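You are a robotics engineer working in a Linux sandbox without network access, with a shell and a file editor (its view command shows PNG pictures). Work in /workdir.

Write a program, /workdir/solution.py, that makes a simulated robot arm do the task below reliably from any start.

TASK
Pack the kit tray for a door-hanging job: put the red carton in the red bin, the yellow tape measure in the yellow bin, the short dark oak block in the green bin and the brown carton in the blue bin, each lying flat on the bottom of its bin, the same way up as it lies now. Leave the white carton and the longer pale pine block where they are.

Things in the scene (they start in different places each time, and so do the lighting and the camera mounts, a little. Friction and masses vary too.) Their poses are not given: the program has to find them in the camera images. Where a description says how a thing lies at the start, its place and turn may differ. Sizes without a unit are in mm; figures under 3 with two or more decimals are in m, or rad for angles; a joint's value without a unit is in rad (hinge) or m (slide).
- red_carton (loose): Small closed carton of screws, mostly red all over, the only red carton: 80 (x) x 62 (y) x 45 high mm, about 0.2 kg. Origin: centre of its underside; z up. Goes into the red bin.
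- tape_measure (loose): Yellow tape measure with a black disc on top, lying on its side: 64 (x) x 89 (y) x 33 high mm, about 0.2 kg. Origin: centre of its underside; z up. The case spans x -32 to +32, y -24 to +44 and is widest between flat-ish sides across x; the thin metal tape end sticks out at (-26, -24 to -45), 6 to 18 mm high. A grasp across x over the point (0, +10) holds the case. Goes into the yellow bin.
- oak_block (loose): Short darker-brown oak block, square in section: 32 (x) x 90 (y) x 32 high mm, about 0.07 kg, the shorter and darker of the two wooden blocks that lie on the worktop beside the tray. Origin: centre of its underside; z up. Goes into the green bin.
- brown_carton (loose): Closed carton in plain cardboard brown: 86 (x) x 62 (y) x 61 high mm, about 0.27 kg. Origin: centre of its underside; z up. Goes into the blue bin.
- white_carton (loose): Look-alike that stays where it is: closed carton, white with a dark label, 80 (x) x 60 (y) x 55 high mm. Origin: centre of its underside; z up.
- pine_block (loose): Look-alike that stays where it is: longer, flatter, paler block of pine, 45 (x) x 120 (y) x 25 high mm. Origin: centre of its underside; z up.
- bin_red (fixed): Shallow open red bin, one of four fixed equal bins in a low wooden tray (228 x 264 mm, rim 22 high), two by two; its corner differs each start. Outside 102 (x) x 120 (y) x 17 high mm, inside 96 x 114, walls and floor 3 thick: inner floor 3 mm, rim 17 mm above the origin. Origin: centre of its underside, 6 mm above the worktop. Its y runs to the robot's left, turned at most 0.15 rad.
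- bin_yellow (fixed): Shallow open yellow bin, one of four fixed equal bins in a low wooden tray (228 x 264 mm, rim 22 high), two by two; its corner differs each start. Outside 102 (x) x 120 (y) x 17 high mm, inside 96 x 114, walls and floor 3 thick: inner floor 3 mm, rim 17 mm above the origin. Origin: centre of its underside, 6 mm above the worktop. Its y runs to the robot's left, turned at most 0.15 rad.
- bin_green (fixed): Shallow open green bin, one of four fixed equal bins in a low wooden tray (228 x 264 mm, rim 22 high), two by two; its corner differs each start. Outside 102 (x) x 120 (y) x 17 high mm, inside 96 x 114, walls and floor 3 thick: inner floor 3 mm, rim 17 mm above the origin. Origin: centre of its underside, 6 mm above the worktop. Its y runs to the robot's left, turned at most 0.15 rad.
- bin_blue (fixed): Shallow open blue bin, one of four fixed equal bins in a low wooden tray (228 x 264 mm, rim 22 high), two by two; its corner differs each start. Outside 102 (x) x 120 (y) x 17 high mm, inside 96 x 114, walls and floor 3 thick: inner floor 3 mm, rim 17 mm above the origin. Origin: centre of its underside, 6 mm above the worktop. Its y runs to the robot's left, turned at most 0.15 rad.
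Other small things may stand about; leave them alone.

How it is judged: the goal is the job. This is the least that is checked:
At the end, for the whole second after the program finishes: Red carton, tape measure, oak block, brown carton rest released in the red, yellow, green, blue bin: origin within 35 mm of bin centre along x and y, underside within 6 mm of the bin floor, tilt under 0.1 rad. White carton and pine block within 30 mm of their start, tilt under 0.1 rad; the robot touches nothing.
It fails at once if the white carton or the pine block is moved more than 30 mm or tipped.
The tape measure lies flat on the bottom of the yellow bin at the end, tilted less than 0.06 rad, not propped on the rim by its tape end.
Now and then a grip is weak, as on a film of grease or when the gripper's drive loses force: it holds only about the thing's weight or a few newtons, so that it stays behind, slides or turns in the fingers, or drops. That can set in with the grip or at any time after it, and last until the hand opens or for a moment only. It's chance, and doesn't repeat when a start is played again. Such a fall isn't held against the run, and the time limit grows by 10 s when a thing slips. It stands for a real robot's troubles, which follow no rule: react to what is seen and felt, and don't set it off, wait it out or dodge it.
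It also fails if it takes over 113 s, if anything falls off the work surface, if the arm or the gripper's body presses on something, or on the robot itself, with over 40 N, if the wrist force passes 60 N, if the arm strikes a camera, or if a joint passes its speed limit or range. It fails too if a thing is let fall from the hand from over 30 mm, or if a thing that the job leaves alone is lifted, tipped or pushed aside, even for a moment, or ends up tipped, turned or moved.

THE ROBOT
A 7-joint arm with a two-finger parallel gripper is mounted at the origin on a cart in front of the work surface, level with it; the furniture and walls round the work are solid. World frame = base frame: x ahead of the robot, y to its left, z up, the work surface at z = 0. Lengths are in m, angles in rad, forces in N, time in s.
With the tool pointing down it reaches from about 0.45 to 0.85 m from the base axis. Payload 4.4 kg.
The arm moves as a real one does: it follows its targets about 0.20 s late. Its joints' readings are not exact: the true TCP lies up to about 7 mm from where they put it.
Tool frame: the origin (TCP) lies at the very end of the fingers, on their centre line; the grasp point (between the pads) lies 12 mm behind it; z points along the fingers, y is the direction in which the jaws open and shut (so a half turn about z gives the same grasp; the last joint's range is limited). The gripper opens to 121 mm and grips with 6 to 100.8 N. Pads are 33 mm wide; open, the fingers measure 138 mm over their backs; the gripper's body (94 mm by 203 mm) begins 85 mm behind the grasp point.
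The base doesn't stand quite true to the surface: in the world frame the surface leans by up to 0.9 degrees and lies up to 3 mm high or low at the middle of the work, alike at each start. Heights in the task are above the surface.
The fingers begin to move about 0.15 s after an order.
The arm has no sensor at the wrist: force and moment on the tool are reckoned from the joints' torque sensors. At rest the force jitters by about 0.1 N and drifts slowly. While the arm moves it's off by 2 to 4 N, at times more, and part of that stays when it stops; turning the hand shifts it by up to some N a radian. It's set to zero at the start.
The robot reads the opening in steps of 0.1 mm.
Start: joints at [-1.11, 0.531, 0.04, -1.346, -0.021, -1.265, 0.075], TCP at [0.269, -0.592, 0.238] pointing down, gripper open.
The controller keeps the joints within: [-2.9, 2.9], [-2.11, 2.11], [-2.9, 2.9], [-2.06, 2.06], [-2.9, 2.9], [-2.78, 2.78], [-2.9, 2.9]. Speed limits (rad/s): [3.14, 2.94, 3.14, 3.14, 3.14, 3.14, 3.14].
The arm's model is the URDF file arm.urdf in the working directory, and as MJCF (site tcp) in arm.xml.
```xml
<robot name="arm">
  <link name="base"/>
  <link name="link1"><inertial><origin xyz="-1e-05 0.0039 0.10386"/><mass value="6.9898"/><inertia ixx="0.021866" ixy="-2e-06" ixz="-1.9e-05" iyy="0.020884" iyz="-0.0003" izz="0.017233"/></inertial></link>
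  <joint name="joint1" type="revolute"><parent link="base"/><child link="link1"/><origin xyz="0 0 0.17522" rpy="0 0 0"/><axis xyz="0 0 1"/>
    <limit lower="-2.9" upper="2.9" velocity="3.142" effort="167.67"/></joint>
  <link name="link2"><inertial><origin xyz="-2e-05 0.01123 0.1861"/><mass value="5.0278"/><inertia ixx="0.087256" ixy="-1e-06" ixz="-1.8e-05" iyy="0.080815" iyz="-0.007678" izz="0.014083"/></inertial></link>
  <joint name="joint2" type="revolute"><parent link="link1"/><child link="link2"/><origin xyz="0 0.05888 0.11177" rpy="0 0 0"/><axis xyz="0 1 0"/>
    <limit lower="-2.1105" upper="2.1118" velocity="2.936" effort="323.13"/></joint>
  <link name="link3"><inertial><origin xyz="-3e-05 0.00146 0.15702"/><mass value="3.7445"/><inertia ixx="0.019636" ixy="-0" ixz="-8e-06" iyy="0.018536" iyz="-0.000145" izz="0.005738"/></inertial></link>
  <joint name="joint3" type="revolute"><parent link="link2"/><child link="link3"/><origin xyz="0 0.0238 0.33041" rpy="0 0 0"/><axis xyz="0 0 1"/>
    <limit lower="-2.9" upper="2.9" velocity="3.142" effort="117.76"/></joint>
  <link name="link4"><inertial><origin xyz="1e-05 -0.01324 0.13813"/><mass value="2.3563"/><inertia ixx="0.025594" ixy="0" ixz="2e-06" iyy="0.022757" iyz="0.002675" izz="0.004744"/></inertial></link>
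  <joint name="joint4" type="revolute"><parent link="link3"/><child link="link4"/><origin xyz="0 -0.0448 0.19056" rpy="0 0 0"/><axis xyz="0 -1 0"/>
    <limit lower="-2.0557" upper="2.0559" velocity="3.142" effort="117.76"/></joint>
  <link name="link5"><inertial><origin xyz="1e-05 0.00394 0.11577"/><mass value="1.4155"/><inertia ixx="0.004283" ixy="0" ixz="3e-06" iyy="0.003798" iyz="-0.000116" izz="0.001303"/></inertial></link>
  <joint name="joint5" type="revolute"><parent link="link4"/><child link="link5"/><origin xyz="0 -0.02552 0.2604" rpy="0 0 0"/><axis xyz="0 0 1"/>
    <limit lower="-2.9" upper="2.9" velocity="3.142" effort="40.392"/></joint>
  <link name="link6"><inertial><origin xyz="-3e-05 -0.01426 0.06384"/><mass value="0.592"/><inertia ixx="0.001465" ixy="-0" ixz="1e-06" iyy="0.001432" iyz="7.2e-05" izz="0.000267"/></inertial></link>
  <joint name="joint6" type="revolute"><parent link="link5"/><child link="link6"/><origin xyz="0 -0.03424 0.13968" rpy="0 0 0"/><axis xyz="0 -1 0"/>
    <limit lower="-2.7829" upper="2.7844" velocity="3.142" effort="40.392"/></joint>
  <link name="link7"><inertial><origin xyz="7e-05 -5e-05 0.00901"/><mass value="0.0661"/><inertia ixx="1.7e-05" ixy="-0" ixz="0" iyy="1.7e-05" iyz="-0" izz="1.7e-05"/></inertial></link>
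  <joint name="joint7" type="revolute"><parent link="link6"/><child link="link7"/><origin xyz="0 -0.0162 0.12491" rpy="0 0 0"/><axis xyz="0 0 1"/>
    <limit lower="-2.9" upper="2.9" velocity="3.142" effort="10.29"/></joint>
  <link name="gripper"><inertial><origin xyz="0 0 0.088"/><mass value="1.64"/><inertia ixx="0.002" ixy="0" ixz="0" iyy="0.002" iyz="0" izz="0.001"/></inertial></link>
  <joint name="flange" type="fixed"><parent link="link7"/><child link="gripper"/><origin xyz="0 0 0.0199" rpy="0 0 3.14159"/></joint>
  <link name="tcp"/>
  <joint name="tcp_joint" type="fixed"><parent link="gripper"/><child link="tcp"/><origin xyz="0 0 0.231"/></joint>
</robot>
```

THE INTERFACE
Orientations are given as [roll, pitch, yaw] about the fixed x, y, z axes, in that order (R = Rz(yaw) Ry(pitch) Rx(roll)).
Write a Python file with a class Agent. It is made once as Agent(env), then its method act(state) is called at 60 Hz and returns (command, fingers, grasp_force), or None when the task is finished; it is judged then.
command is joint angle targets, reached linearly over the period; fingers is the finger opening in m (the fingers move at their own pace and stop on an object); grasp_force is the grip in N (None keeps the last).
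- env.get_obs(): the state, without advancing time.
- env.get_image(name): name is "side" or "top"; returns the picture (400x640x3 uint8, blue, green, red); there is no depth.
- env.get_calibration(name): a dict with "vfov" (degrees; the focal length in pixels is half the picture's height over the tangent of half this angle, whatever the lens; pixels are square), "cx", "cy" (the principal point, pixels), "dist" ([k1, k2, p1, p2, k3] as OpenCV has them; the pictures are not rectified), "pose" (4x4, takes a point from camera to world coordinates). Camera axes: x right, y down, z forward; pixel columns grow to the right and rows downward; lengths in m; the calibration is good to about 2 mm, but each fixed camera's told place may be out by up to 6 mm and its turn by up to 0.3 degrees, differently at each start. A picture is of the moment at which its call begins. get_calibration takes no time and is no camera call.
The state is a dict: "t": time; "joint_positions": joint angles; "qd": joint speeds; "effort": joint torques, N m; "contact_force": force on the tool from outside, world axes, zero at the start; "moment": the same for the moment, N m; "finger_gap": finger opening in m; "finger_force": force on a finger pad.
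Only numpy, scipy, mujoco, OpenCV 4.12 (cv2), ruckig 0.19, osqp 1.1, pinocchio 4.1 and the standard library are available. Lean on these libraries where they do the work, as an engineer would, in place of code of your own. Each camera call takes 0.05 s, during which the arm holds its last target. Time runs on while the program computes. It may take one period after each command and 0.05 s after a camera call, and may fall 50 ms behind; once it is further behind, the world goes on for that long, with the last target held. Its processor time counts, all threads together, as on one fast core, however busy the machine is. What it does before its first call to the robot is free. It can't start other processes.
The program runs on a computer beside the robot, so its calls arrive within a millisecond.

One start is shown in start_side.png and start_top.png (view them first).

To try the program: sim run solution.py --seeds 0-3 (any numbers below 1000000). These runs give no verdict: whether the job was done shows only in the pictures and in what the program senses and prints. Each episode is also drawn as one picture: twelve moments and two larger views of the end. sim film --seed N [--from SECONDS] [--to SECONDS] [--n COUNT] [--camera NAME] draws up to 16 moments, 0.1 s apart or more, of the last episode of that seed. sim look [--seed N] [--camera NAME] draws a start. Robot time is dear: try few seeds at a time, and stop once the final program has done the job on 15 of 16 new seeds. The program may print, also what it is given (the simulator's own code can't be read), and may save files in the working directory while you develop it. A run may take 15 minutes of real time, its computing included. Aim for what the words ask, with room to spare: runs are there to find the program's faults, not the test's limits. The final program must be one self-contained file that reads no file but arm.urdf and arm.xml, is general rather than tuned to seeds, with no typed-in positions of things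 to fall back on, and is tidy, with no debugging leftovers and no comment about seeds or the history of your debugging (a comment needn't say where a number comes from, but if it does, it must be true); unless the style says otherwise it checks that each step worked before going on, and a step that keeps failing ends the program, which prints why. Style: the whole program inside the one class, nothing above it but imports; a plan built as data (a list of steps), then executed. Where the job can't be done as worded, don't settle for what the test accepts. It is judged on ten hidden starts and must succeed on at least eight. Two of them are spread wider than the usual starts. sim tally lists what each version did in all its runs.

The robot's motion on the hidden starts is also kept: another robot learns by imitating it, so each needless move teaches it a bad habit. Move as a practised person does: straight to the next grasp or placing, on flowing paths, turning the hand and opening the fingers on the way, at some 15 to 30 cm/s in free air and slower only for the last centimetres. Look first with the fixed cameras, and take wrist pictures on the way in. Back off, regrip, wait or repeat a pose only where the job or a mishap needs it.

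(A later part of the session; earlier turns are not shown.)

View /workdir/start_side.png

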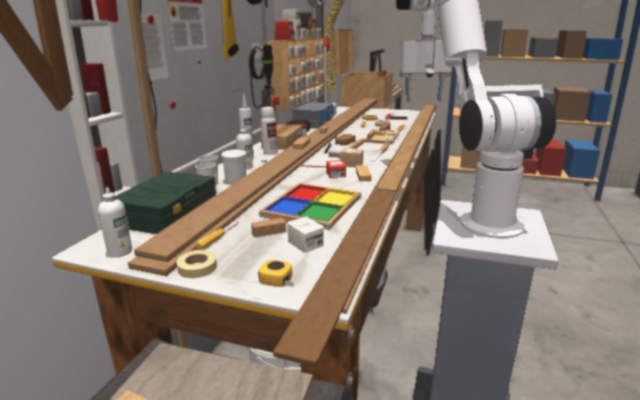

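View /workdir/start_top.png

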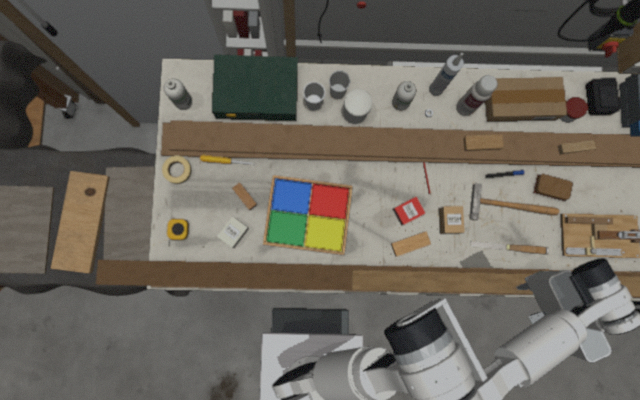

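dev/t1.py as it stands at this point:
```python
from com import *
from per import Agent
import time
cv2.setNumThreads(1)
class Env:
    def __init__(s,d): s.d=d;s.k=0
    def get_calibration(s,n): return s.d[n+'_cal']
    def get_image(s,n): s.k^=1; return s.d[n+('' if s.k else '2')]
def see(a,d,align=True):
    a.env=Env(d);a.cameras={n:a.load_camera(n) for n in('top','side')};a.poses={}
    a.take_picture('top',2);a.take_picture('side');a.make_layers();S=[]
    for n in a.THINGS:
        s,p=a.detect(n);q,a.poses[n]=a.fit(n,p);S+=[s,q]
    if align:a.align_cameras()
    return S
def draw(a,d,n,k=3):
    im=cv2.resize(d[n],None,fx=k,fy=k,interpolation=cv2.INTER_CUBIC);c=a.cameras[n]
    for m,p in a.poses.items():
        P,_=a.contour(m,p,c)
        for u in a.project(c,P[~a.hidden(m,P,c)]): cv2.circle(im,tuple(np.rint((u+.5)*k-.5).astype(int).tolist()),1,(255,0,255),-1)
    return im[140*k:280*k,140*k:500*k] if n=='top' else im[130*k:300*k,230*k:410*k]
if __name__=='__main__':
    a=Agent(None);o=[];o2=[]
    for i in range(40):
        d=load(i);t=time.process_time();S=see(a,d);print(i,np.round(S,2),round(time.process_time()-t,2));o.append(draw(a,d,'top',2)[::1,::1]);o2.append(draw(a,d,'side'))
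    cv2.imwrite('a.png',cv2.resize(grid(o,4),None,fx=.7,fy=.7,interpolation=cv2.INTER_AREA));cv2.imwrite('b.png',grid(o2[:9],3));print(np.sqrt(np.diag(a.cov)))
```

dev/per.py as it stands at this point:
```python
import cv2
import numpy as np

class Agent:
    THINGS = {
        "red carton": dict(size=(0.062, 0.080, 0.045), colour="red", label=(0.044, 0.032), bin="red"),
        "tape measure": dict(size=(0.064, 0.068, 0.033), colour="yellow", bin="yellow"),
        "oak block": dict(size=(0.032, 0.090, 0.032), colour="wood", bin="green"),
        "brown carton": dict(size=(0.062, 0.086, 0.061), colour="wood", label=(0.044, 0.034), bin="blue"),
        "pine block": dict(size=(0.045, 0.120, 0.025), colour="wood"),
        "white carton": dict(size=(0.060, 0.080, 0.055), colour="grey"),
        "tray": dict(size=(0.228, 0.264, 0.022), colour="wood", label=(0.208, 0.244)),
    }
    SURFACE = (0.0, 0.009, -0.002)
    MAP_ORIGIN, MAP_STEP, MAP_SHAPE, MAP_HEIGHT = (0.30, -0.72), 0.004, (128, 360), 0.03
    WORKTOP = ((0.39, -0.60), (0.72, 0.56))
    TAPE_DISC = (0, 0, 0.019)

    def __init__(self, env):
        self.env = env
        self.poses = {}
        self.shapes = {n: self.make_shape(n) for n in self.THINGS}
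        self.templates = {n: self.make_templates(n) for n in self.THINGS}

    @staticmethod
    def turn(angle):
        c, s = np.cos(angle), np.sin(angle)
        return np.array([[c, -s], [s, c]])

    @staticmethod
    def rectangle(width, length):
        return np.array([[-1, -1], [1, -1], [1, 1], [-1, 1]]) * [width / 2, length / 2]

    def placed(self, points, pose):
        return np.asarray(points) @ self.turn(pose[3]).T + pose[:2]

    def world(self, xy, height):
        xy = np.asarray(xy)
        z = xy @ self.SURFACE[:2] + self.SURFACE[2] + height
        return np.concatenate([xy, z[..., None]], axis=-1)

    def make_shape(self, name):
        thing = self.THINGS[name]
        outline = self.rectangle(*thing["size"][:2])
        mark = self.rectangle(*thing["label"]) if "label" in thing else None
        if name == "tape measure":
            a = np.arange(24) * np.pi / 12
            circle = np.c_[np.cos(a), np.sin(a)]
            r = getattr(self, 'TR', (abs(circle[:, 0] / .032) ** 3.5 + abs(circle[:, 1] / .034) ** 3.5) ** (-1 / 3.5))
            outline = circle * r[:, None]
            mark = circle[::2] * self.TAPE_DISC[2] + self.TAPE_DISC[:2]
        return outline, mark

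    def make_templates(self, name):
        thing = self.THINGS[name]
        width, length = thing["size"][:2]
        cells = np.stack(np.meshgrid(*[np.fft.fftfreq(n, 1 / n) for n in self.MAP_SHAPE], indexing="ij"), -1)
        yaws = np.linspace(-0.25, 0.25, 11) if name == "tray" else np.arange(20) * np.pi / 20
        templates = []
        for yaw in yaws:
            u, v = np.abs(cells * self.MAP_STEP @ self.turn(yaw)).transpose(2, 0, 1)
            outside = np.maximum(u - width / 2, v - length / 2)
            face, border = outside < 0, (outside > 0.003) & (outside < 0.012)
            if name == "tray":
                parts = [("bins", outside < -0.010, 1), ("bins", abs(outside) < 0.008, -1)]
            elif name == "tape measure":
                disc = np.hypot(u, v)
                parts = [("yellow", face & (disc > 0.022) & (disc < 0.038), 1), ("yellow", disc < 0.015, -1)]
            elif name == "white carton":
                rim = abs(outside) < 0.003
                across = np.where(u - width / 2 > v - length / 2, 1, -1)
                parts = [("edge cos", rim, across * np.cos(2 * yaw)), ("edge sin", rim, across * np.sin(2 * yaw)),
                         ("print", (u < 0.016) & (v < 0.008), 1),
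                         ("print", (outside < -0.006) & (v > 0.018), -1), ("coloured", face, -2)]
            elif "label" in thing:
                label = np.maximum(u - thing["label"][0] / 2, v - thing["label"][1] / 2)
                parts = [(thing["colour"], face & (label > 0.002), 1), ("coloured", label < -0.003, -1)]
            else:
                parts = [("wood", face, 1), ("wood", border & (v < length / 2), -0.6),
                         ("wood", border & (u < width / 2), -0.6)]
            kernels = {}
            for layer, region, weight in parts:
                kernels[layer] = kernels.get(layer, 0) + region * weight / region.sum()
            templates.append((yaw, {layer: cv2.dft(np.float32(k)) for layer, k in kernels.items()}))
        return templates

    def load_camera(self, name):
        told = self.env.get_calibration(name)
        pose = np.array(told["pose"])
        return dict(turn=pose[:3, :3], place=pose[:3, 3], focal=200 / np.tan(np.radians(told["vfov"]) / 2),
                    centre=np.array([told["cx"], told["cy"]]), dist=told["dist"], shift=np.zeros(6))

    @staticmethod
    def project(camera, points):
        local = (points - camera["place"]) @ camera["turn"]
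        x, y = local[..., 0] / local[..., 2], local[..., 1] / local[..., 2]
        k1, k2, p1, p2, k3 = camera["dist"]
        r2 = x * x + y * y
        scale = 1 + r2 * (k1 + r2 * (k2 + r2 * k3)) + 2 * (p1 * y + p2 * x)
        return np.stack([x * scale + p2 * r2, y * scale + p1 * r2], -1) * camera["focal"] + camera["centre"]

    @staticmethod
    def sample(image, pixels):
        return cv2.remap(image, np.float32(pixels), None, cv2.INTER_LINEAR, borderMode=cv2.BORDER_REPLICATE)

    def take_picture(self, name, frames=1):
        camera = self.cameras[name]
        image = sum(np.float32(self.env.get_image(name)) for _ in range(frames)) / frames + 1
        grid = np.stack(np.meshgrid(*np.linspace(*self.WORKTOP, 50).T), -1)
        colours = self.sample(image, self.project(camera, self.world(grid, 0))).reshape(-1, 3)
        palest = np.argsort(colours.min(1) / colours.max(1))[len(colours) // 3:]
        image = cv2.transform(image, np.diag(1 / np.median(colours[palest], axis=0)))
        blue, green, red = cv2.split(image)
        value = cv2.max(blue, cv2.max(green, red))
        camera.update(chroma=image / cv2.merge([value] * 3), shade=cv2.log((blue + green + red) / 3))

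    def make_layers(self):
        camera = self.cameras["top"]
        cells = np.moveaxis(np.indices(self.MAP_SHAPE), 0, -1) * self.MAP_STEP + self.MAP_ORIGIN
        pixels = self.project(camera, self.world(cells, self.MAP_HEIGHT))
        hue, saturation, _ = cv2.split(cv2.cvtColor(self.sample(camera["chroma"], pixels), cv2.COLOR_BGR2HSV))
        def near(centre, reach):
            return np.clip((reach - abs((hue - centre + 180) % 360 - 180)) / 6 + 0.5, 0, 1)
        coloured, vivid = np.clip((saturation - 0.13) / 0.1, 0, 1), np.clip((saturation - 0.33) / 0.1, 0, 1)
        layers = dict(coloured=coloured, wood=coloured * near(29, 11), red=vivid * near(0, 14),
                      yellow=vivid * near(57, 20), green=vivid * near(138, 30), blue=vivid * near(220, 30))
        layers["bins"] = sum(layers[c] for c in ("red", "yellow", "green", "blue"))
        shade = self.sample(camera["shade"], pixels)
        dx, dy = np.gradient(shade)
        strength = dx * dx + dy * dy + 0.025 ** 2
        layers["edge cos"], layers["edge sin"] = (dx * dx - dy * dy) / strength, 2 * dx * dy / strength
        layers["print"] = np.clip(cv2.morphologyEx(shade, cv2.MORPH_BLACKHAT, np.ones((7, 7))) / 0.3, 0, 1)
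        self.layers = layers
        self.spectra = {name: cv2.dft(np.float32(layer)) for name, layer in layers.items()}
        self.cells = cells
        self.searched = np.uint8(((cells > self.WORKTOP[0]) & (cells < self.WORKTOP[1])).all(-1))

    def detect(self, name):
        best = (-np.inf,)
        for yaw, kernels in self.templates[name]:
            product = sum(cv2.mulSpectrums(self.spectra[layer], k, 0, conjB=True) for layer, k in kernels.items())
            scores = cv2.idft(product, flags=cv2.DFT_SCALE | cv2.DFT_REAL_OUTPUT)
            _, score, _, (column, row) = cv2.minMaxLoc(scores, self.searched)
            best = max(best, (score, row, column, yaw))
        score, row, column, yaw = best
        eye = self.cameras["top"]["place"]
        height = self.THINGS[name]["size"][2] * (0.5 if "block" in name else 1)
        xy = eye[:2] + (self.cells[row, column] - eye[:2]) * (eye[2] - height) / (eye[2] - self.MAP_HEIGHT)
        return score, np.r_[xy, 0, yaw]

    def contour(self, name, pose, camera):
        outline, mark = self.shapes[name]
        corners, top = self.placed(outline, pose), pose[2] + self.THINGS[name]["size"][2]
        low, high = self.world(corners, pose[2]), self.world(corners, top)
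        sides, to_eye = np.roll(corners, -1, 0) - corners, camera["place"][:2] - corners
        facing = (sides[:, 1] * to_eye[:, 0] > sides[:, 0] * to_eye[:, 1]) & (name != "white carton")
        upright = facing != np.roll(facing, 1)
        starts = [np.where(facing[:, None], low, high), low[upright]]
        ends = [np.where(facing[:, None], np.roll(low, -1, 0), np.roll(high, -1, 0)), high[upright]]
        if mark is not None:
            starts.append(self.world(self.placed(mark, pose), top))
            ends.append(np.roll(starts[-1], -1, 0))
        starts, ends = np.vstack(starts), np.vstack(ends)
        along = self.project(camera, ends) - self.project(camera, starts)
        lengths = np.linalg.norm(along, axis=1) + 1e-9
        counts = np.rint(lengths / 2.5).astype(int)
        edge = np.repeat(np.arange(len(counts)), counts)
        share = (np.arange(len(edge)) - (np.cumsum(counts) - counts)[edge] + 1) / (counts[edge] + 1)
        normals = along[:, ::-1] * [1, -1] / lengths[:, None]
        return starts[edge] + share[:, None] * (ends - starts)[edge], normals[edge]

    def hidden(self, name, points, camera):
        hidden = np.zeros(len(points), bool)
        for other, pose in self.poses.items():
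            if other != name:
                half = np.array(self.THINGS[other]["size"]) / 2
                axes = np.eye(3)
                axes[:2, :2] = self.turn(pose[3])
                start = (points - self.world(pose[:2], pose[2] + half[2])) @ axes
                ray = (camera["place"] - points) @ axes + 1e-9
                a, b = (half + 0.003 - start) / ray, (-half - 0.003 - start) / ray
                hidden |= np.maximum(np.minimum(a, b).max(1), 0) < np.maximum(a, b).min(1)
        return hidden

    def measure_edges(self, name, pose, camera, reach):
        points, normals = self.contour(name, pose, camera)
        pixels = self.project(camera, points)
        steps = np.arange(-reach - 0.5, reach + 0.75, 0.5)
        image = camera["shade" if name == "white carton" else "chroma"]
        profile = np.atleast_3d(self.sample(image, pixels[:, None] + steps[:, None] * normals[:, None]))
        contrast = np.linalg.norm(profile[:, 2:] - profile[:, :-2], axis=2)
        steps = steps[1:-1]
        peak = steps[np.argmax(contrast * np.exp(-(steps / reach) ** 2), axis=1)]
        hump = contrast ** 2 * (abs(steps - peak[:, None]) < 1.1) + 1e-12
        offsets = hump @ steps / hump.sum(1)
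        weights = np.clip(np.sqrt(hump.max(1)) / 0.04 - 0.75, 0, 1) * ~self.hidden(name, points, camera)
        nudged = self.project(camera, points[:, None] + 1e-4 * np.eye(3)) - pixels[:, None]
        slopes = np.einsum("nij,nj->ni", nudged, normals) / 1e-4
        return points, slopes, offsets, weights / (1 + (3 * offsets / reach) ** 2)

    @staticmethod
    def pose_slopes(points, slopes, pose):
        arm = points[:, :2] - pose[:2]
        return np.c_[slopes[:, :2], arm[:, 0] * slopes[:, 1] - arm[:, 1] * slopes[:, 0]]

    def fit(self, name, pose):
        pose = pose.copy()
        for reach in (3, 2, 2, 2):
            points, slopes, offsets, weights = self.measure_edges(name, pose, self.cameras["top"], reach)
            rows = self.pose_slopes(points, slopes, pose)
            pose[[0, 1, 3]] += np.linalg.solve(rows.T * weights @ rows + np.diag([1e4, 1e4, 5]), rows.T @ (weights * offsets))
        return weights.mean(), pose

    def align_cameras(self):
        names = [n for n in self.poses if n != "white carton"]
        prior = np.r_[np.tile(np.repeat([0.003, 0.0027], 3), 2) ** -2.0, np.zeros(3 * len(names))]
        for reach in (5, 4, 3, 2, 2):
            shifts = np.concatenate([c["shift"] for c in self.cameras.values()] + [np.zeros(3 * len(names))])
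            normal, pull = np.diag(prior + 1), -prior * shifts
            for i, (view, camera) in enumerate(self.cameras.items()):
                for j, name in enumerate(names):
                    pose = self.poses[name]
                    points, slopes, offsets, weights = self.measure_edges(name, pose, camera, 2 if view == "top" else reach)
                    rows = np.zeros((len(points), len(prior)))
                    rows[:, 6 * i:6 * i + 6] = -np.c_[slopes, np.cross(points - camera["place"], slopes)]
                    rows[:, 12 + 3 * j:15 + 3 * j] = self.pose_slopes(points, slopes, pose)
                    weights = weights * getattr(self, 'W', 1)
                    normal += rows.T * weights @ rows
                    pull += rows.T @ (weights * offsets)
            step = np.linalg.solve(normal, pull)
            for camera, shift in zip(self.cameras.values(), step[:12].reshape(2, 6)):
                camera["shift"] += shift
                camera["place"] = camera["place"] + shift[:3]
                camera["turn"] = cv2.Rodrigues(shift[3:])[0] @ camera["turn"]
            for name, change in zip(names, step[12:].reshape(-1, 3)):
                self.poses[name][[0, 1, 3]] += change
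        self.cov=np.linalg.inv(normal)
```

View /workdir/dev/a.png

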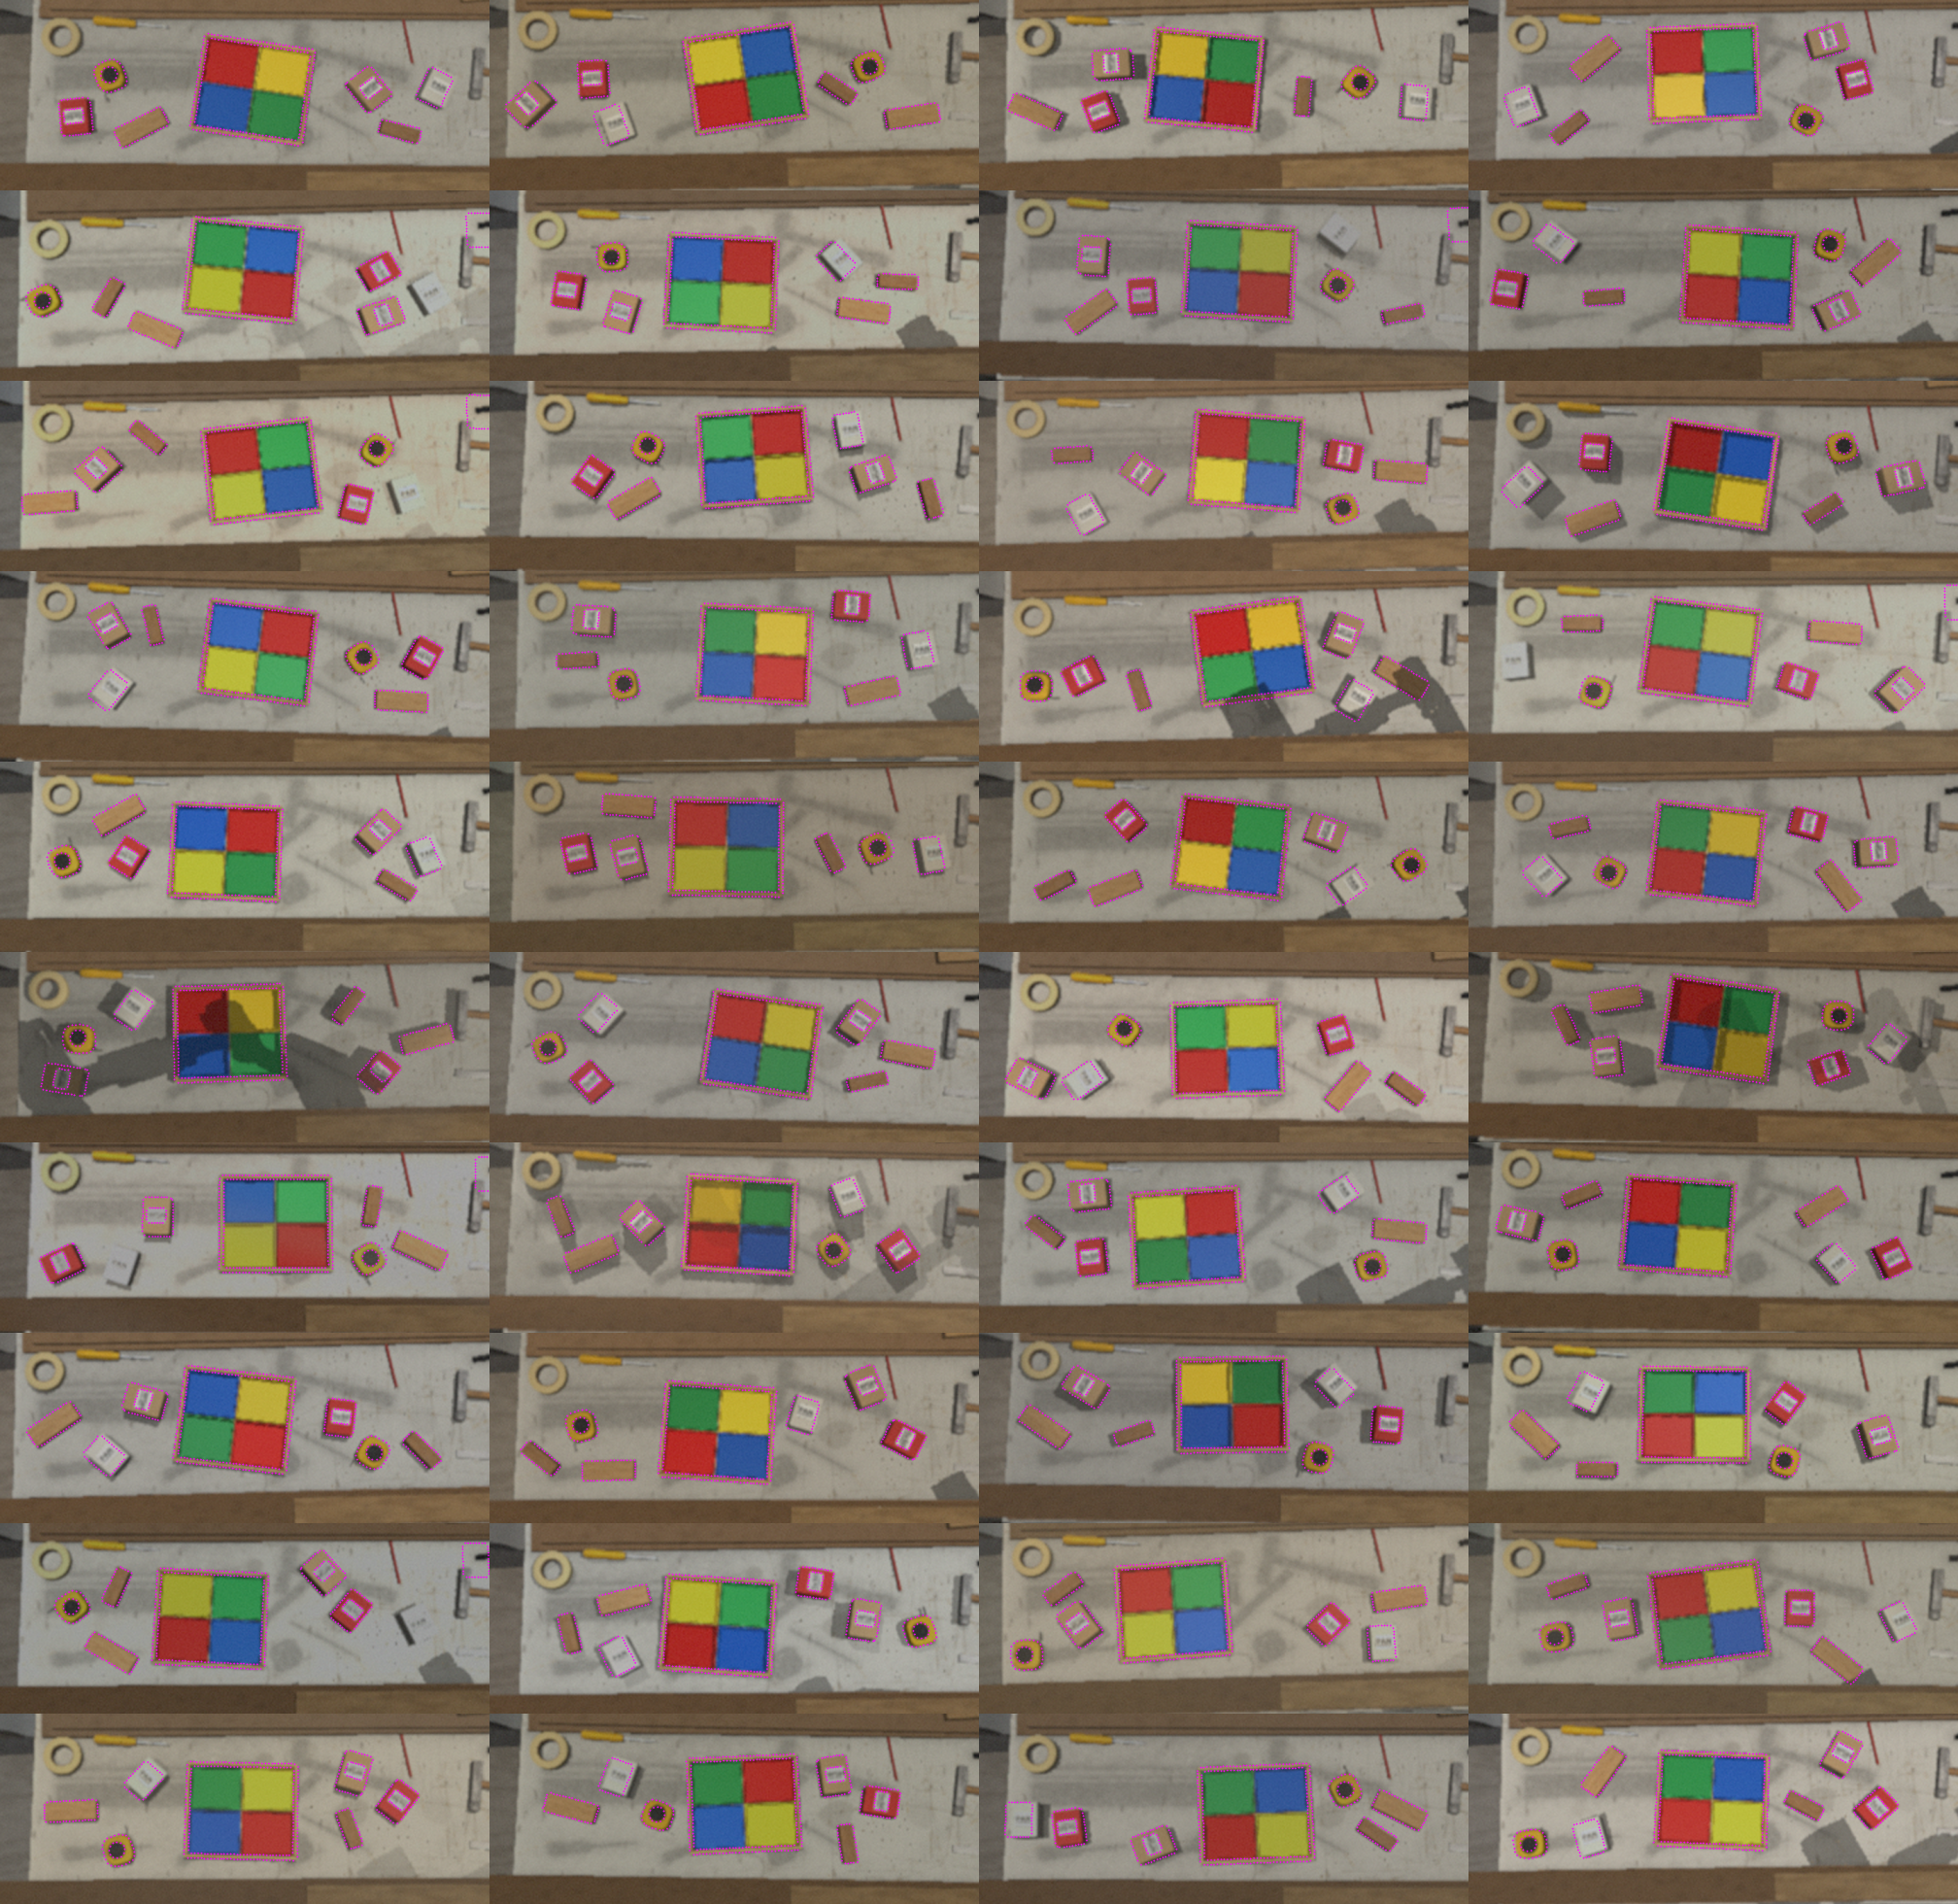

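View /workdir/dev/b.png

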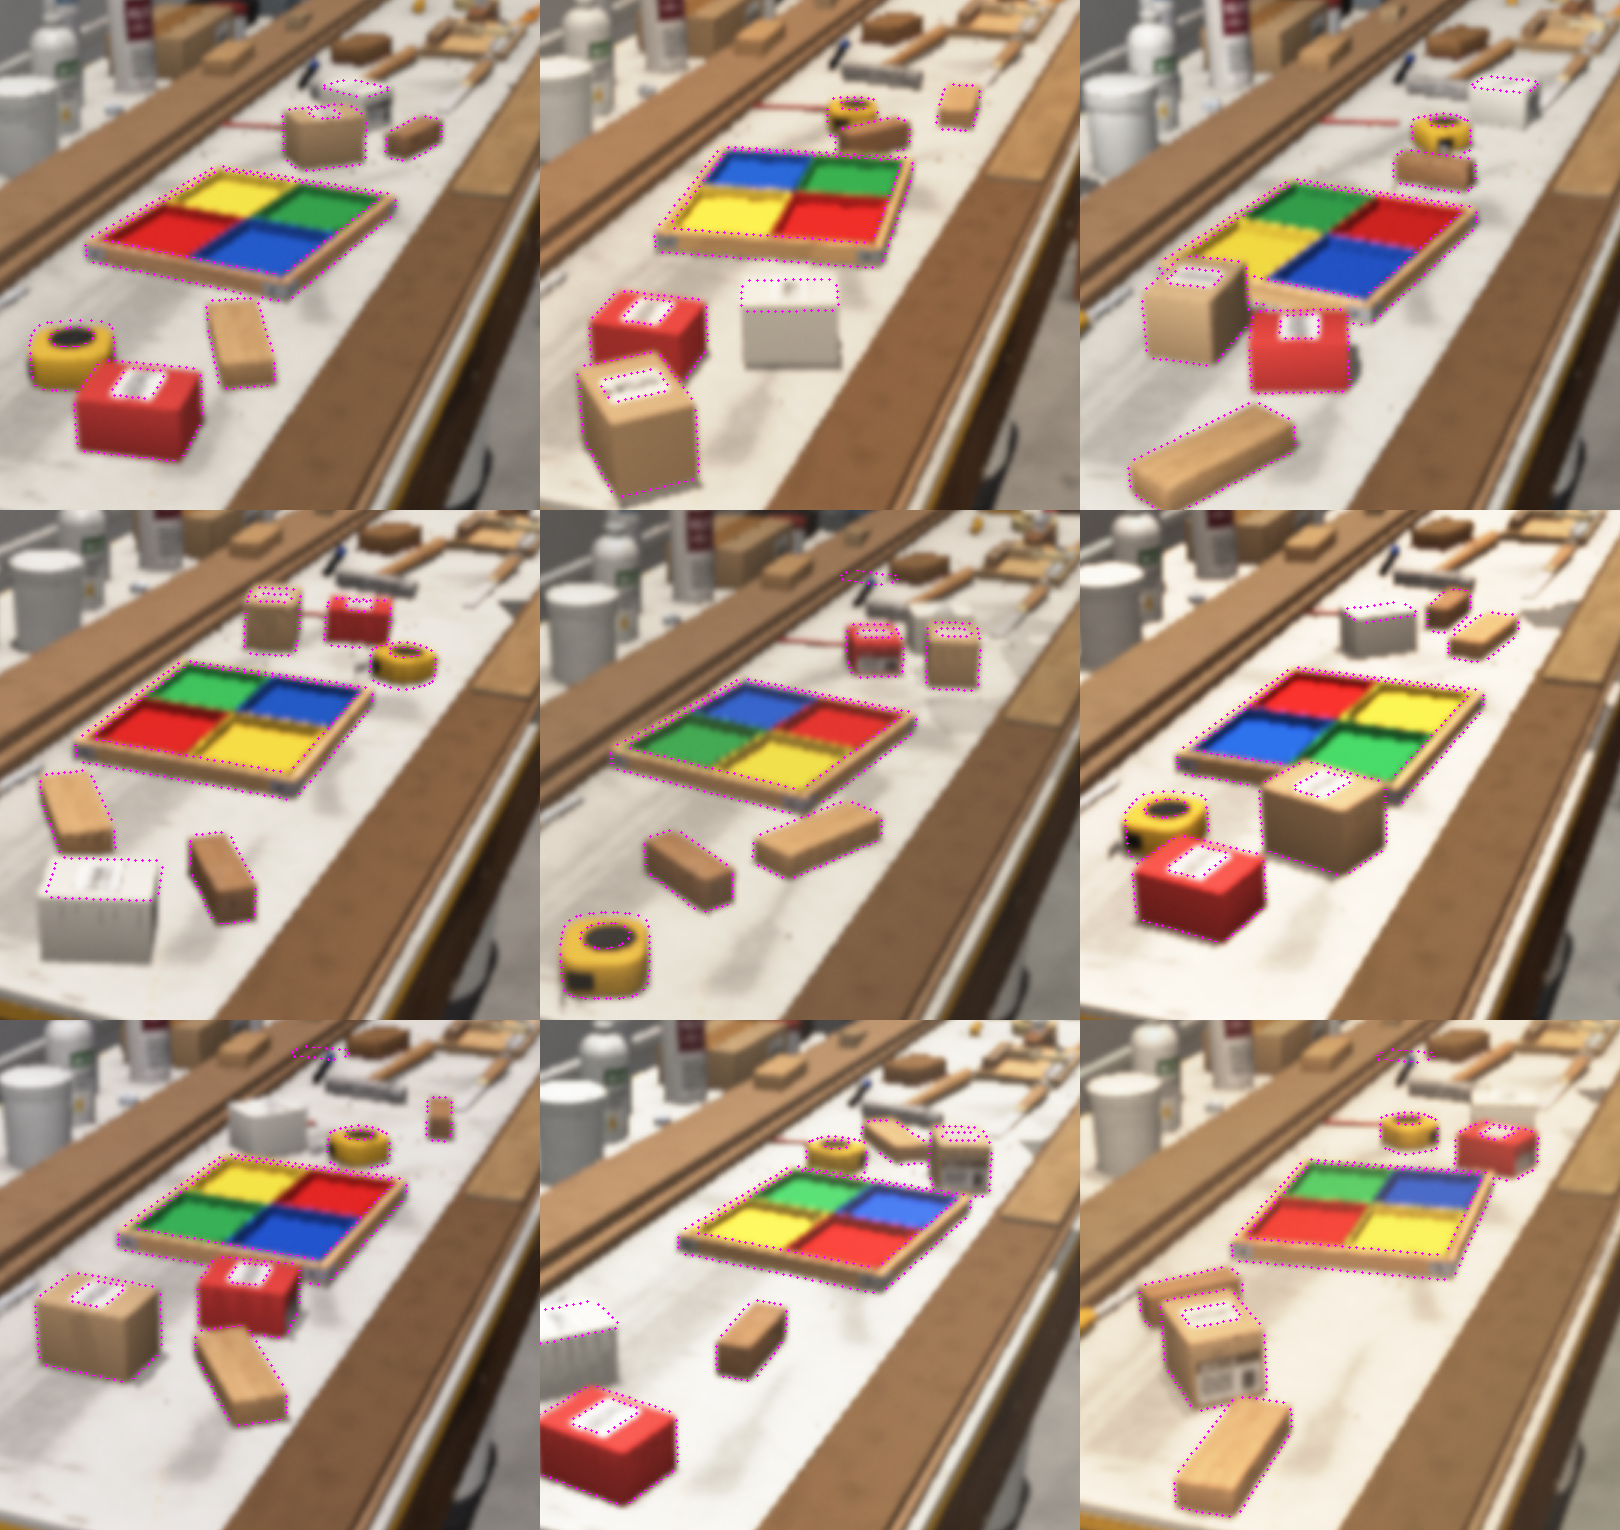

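```bash
cd /workdir/dev; cat > t2.py <<'E'
from t1 import *
a=Agent(None);T='tape measure'
def patch(a,n,p,half,r,key,h=None):
    g=np.stack(np.meshgrid(np.arange(-half,half,r)+r/2,np.arange(half,-half,-r)-r/2),-1)
    c=a.cameras['top']
    return a.sample(c[key],a.project(c,a.world(a.placed(g,p),a.THINGS[n]['size'][2] if h is None else h)))
def ridge(a,p):
    g=np.stack(np.meshgrid(-.026+np.arange(-5,6)*.002,np.linspace(-.053,-.040,6)),-1);c=a.cameras['top']
    s=a.sample(c['shade'],a.project(c,a.world(a.placed(g,p),.012))).mean(0)
    return (np.minimum(s[:-6],s[6:])-s[3:-3]).max()
M={n:[] for n in a.THINGS};Y={}
for i in range(40):
    S=see(a,load(i))
    c=[a.fit(T,a.poses[T]+[0,0,0,k*np.pi/2])[1] for k in range(4)];r=[ridge(a,p) for p in c]
    a.poses[T]=c[np.argmax(r)];rs=np.sort(r);ok=rs[-1]-rs[-2]>.06;print(i,np.round(r,2),ok)
    if ok:Y[i]=a.poses[T]
    for n in M:
        if n==T and not ok or n=='white carton' and S[11]<.5: continue
        hf=.14 if n=='tray' else .07
        M[n].append(np.vstack([patch(a,n,a.poses[n],hf,hf/210,'chroma')[:420,:420]*230,np.dstack([np.exp(patch(a,n,a.poses[n],hf,hf/210,'shade'))[:420,:420]*190]*3)]))
pickle.dump(Y,open('tape.pkl','wb'))
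o=[]
for n in M:
    if 'block' in n: continue
    m=np.mean(M[n],0).clip(0,255).astype('u1');m[::30,::5]=0;m[::5,::30]=0;o.append(m)
cv2.imwrite('a.png',np.hstack(o))
E
python t2.py
```

View /workdir/dev/a.png

```text
0 [-0.01  0.    0.16  0.  ] True
1 [-0.    0.    0.07  0.02] False
2 [-0.03 -0.    0.18  0.  ] True
3 [ 0.09 -0.02 -0.   -0.01] True
4 [-0.    0.02  0.16  0.  ] True
5 [-0.01 -0.    0.14 -0.  ] True
6 [ 0.14 -0.   -0.   -0.01] True
7 [ 0.18 -0.01  0.02  0.  ] True
8 [ 0.11 -0.   -0.01 -0.01] True
9 [ 0.   -0.01  0.08  0.  ] True
10 [ 0.05  0.03 -0.   -0.02] False
11 [ 0.03 -0.04  0.06 -0.01] False
12 [-0.02 -0.02  0.16 -0.02] True
13 [ 0.01 -0.    0.11  0.01] True
14 [ 0.    0.   -0.    0.19] True
15 [ 0.16 -0.   -0.01 -0.01] True
16 [ 0.17 -0.01 -0.01 -0.  ] True
17 [-0.    0.02  0.01  0.22] True
18 [-0.    0.    0.07  0.03] False
19 [ 0.06 -0.01  0.01  0.  ] False
20 [ 0.17  0.01 -0.   -0.01] True
21 [0.01 0.   0.17 0.01] True
22 [-0.03 -0.01  0.03 -0.02] False
23 [ 0.02 -0.01  0.07  0.01] False
24 [-0.   -0.01 -0.    0.23] True
25 [ 0.08  0.01  0.   -0.03] True
26 [ 0.   -0.01  0.07  0.  ] True
27 [-0.01 -0.01  0.18  0.04] True
28 [-0.    0.    0.09 -0.  ] True
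29 [ 0.    0.01  0.14 -0.04] True
30 [-0.01  0.01 -0.06  0.02] False
31 [ 0.15 -0.02 -0.01  0.  ] True
32 [ 0.01 -0.    0.18 -0.  ] True
33 [ 0.15 -0.03 -0.01  0.  ] True
34 [ 0.17 -0.01 -0.   -0.05] True
35 [-0.02 -0.01  0.11  0.01] True
36 [ 0.14 -0.02  0.02 -0.01] True
37 [ 0.01 -0.    0.04  0.02] False
38 [ 0.23  0.02 -0.01 -0.03] True
39 [-0.05  0.01  0.1   0.  ] True
```

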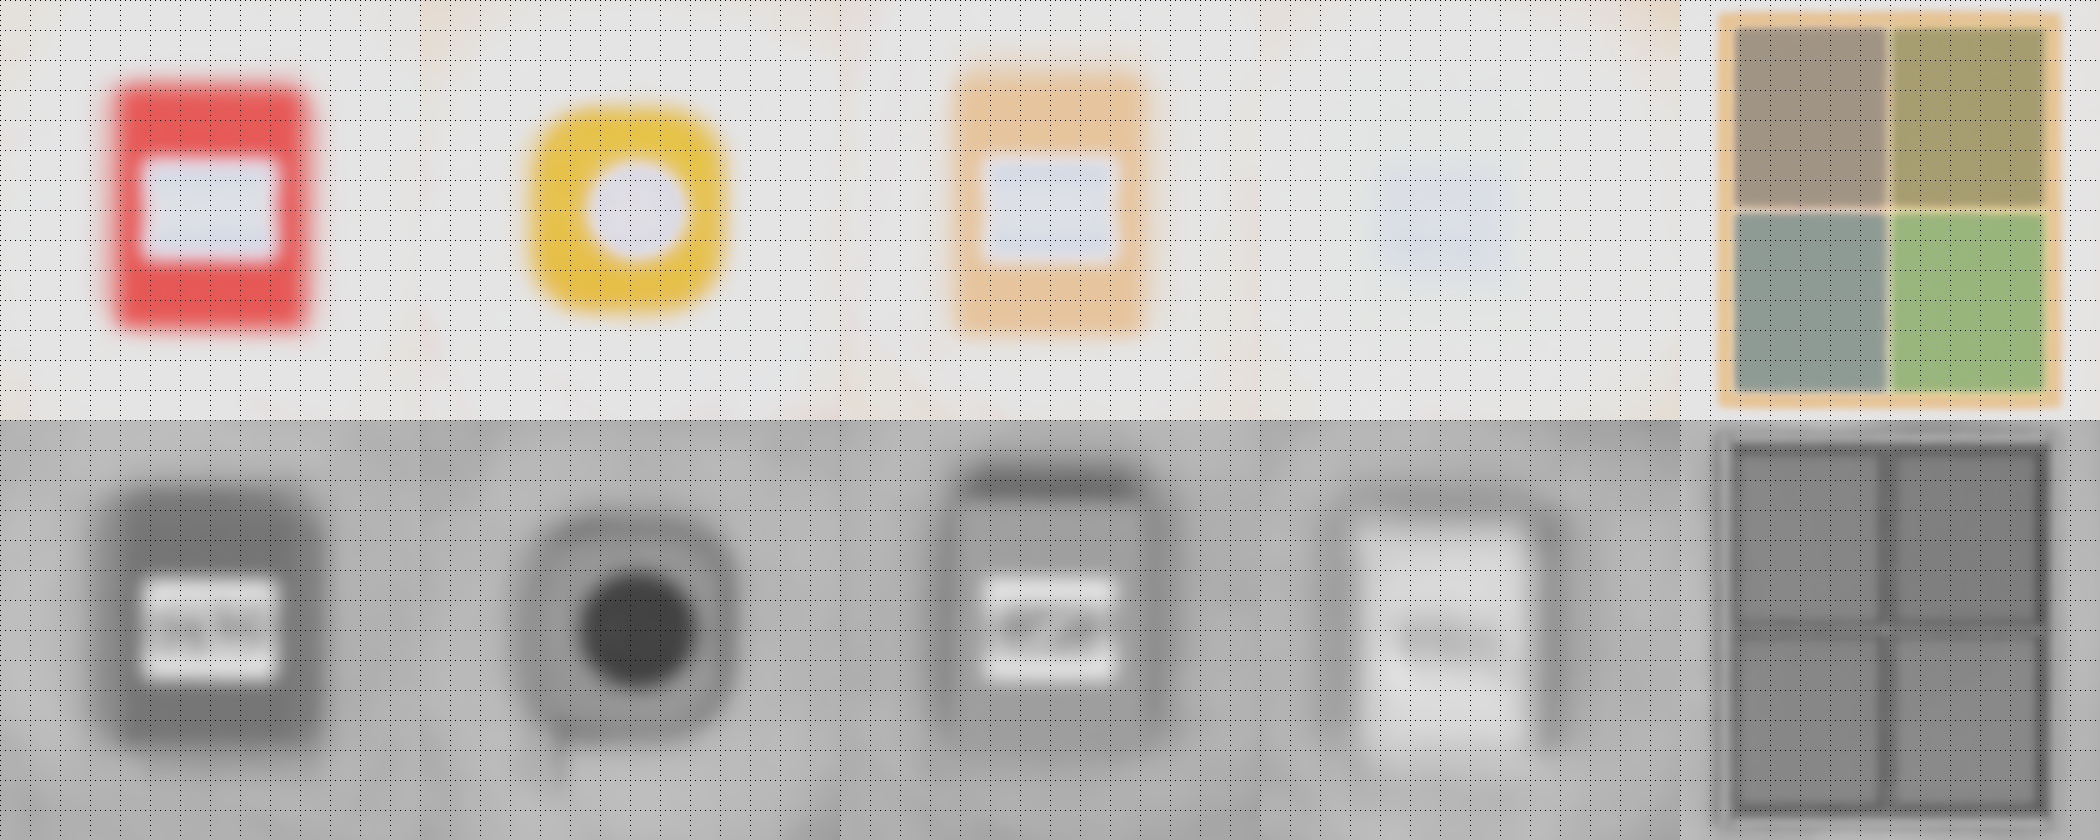

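```bash
cd /workdir/dev; export OMP_NUM_THREADS=1 OPENBLAS_NUM_THREADS=1
python - <<'E'
s=open('per.py').read()
s=s.replace("label=(0.044, 0.032)","label=(0.044, 0.035)").replace("label=(0.044, 0.034)","label=(0.044, 0.036)")
s=s.replace("low, high = self.world(corners, pose[2]), self.world(corners, top)","bevel = self.THINGS[name].get('bevel', 0)\n        low, high = self.world(corners, pose[2] + bevel), self.world(corners, top - bevel)")
s=s.replace('("coloured", face, -2)]','("coloured", face, -2), ("black", face, -10)]')
s=s.replace('''layers["print"] = np.clip(cv2.morphologyEx(shade, cv2.MORPH_BLACKHAT, np.ones((7, 7))) / 0.3, 0, 1)''','''darkness = cv2.morphologyEx(shade, cv2.MORPH_BLACKHAT, np.ones((7, 7)))
        layers["print"], layers["black"] = np.clip(darkness / 0.2, 0, 1), np.clip(darkness / 0.3 - 2.5, 0, 1)''')
open('per.py','w').write(s)
E
cat > t3.py <<'E'
from t1 import *
from scipy.optimize import minimize
a=Agent(None);T='tape measure';Y=pickle.load(open('tape.pkl','rb'));C={}
for i in range(40):
    S=see(a,load(i));C[i]=(a.cameras,a.poses)
    p=a.poses['white carton'];a.searched[np.linalg.norm(a.cells-p[:2],axis=-1)<.04]=0;s,q=a.detect('white carton');print(i,np.round([S[10],S[11],s,a.fit('white carton',q)[0]],2),q[:2])
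an=np.arange(24)*np.pi/12;c,s=np.cos(an),np.sin(an)
def setp(x):
    a.THINGS[T]['bevel']=x[0]/1e3;a.TAPE_DISC=tuple(x[1:4]/1e3);e=np.where(c>0,x[4],x[5])
    a.TR=(abs(c/x[6]*1e3)**e+abs(s/x[7]*1e3)**e)**(-1/e);a.shapes[T]=a.make_shape(T)
def cost(x):
    setp(x);t=[]
    for i in Y: a.cameras,a.poses=C[i];t.append(a.fit(T,Y[i])[0])
    return -np.mean(t)
r=minimize(cost,[5,3,0,17,3,3.5,32,34],method='Powell',options=dict(maxfev=450,xtol=.05));print(r.x,r.fun);setp(r.x)
for i in range(40):
    a.cameras,a.poses=C[i];p=Y.get(i,a.poses[T]);print(i,i in Y,np.round([a.fit(T,p+[0,0,0,k*np.pi/2])[0] for k in range(4)],2))
E
python t3.py
```

```text
0 [1.52 0.68 0.98 0.34] [ 0.5095 -0.3971]
1 [1.52 0.81 0.78 0.28] [ 0.6668 -0.3422]
2 [1.63 0.77 0.87 0.27] [ 0.4463 -0.433 ]
3 [1.51 0.76 0.95 0.17] [0.4741 0.4013]
4 [1.16 0.53 0.83 0.3 ] [0.7023 0.5429]
5 [1.28 0.8  0.89 0.32] [ 0.6115 -0.2165]
6 [1.2  0.51 0.92 0.35] [ 0.5919 -0.2718]
7 [1.55 0.86 0.95 0.39] [0.5842 0.3031]
8 [0.88 0.37 0.82 0.22] [ 0.6193 -0.5075]
9 [1.43 0.72 1.09 0.36] [ 0.5838 -0.248 ]
10 [1.55 0.74 0.82 0.23] [ 0.6195 -0.4998]
11 [1.58 0.76 0.85 0.23] [0.5131 0.3855]
12 [1.48 0.76 0.84 0.35] [ 0.6706 -0.3464]
13 [1.54 0.81 0.89 0.25] [ 0.4898 -0.4173]
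14 [1.41 0.64 0.9  0.19] [ 0.4462 -0.24  ]
15 [1.23 0.56 1.   0.36] [0.4895 0.4679]
16 [1.31 0.67 0.8  0.19] [ 0.6665 -0.3582]
17 [1.54 0.76 1.12 0.3 ] [ 0.4544 -0.4444]
18 [1.44 0.52 0.95 0.24] [ 0.4028 -0.2481]
19 [1.66 0.77 1.   0.43] [0.4581 0.3619]
20 [1.63 0.78 0.85 0.28] [ 0.6631 -0.5665]
21 [1.63 0.92 1.08 0.26] [0.5764 0.3422]
22 [1.38 0.83 1.11 0.33] [0.482  0.2832]
23 [1.56 0.83 1.07 0.4 ] [ 0.4974 -0.3974]
24 [0.98 0.55 0.87 0.14] [0.3954 0.3265]
25 [1.57 0.95 0.86 0.15] [ 0.58   -0.2359]
26 [1.5  0.64 1.06 0.14] [ 0.5918 -0.2404]
27 [1.52 0.67 0.96 0.17] [ 0.4109 -0.2873]
28 [1.62 0.87 0.91 0.29] [0.4264 0.2753]
29 [1.6  0.83 0.83 0.24] [ 0.6197 -0.5037]
30 [1.7  0.88 0.93 0.29] [ 0.6389 -0.2164]
31 [1.61 0.92 1.13 0.19] [0.5602 0.307 ]
32 [0.97 0.46 0.9  0.3 ] [ 0.3992 -0.3934]
33 [1.5  0.94 1.   0.23] [0.4702 0.3302]
34 [1.52 0.62 0.96 0.29] [ 0.4033 -0.3306]
35 [1.4  0.54 0.87 0.13] [ 0.4779 -0.4053]
36 [1.53 0.94 0.81 0.17] [0.5523 0.232 ]
37 [1.56 0.93 0.86 0.2 ] [0.5686 0.2519]
38 [1.41 0.66 0.93 0.34] [0.4659 0.4717]
39 [1.38 0.69 0.9  0.17] [0.4857 0.2713]
[10.2093  4.2702  0.0094 17.7552  3.7023  3.8247 31.652  33.5251] -0.9447722148399609
0 True [0.93 0.61 0.69 0.64]
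1 False [0.73 0.59 0.95 0.56]
2 True [0.93 0.6  0.72 0.67]
3 True [0.97 0.58 0.7  0.6 ]
4 True [0.93 0.59 0.69 0.57]
5 True [0.97 0.63 0.73 0.59]
6 True [0.98 0.6  0.74 0.62]
7 True [0.96 0.64 0.73 0.62]
8 True [0.96 0.63 0.73 0.58]
9 True [0.95 0.6  0.72 0.65]
10 False [0.96 0.63 0.74 0.59]
11 False [0.72 0.66 0.94 0.66]
12 True [0.95 0.63 0.74 0.68]
13 True [0.96 0.58 0.72 0.59]
14 True [0.92 0.64 0.74 0.7 ]
15 True [0.94 0.62 0.74 0.64]
16 True [0.93 0.64 0.73 0.59]
17 True [0.94 0.65 0.74 0.65]
18 False [0.71 0.65 0.95 0.58]
19 False [0.96 0.64 0.73 0.6 ]
20 True [0.87 0.63 0.67 0.64]
21 True [0.94 0.61 0.72 0.56]
22 False [0.74 0.65 0.95 0.58]
23 False [0.68 0.59 0.91 0.56]
24 True [0.95 0.63 0.74 0.62]
25 True [0.9  0.59 0.65 0.6 ]
26 True [0.98 0.6  0.73 0.64]
27 True [0.94 0.6  0.72 0.57]
28 True [0.97 0.6  0.74 0.61]
29 True [0.95 0.57 0.73 0.59]
30 False [0.74 0.66 0.94 0.63]
31 True [0.98 0.6  0.73 0.59]
32 True [0.95 0.59 0.72 0.58]
33 True [0.95 0.59 0.72 0.58]
34 True [0.93 0.65 0.75 0.62]
35 True [0.94 0.63 0.7  0.59]
36 True [0.95 0.64 0.75 0.62]
37 False [0.74 0.62 0.97 0.59]
38 True [0.97 0.58 0.73 0.57]
39 True [0.95 0.61 0.71 0.57]
```

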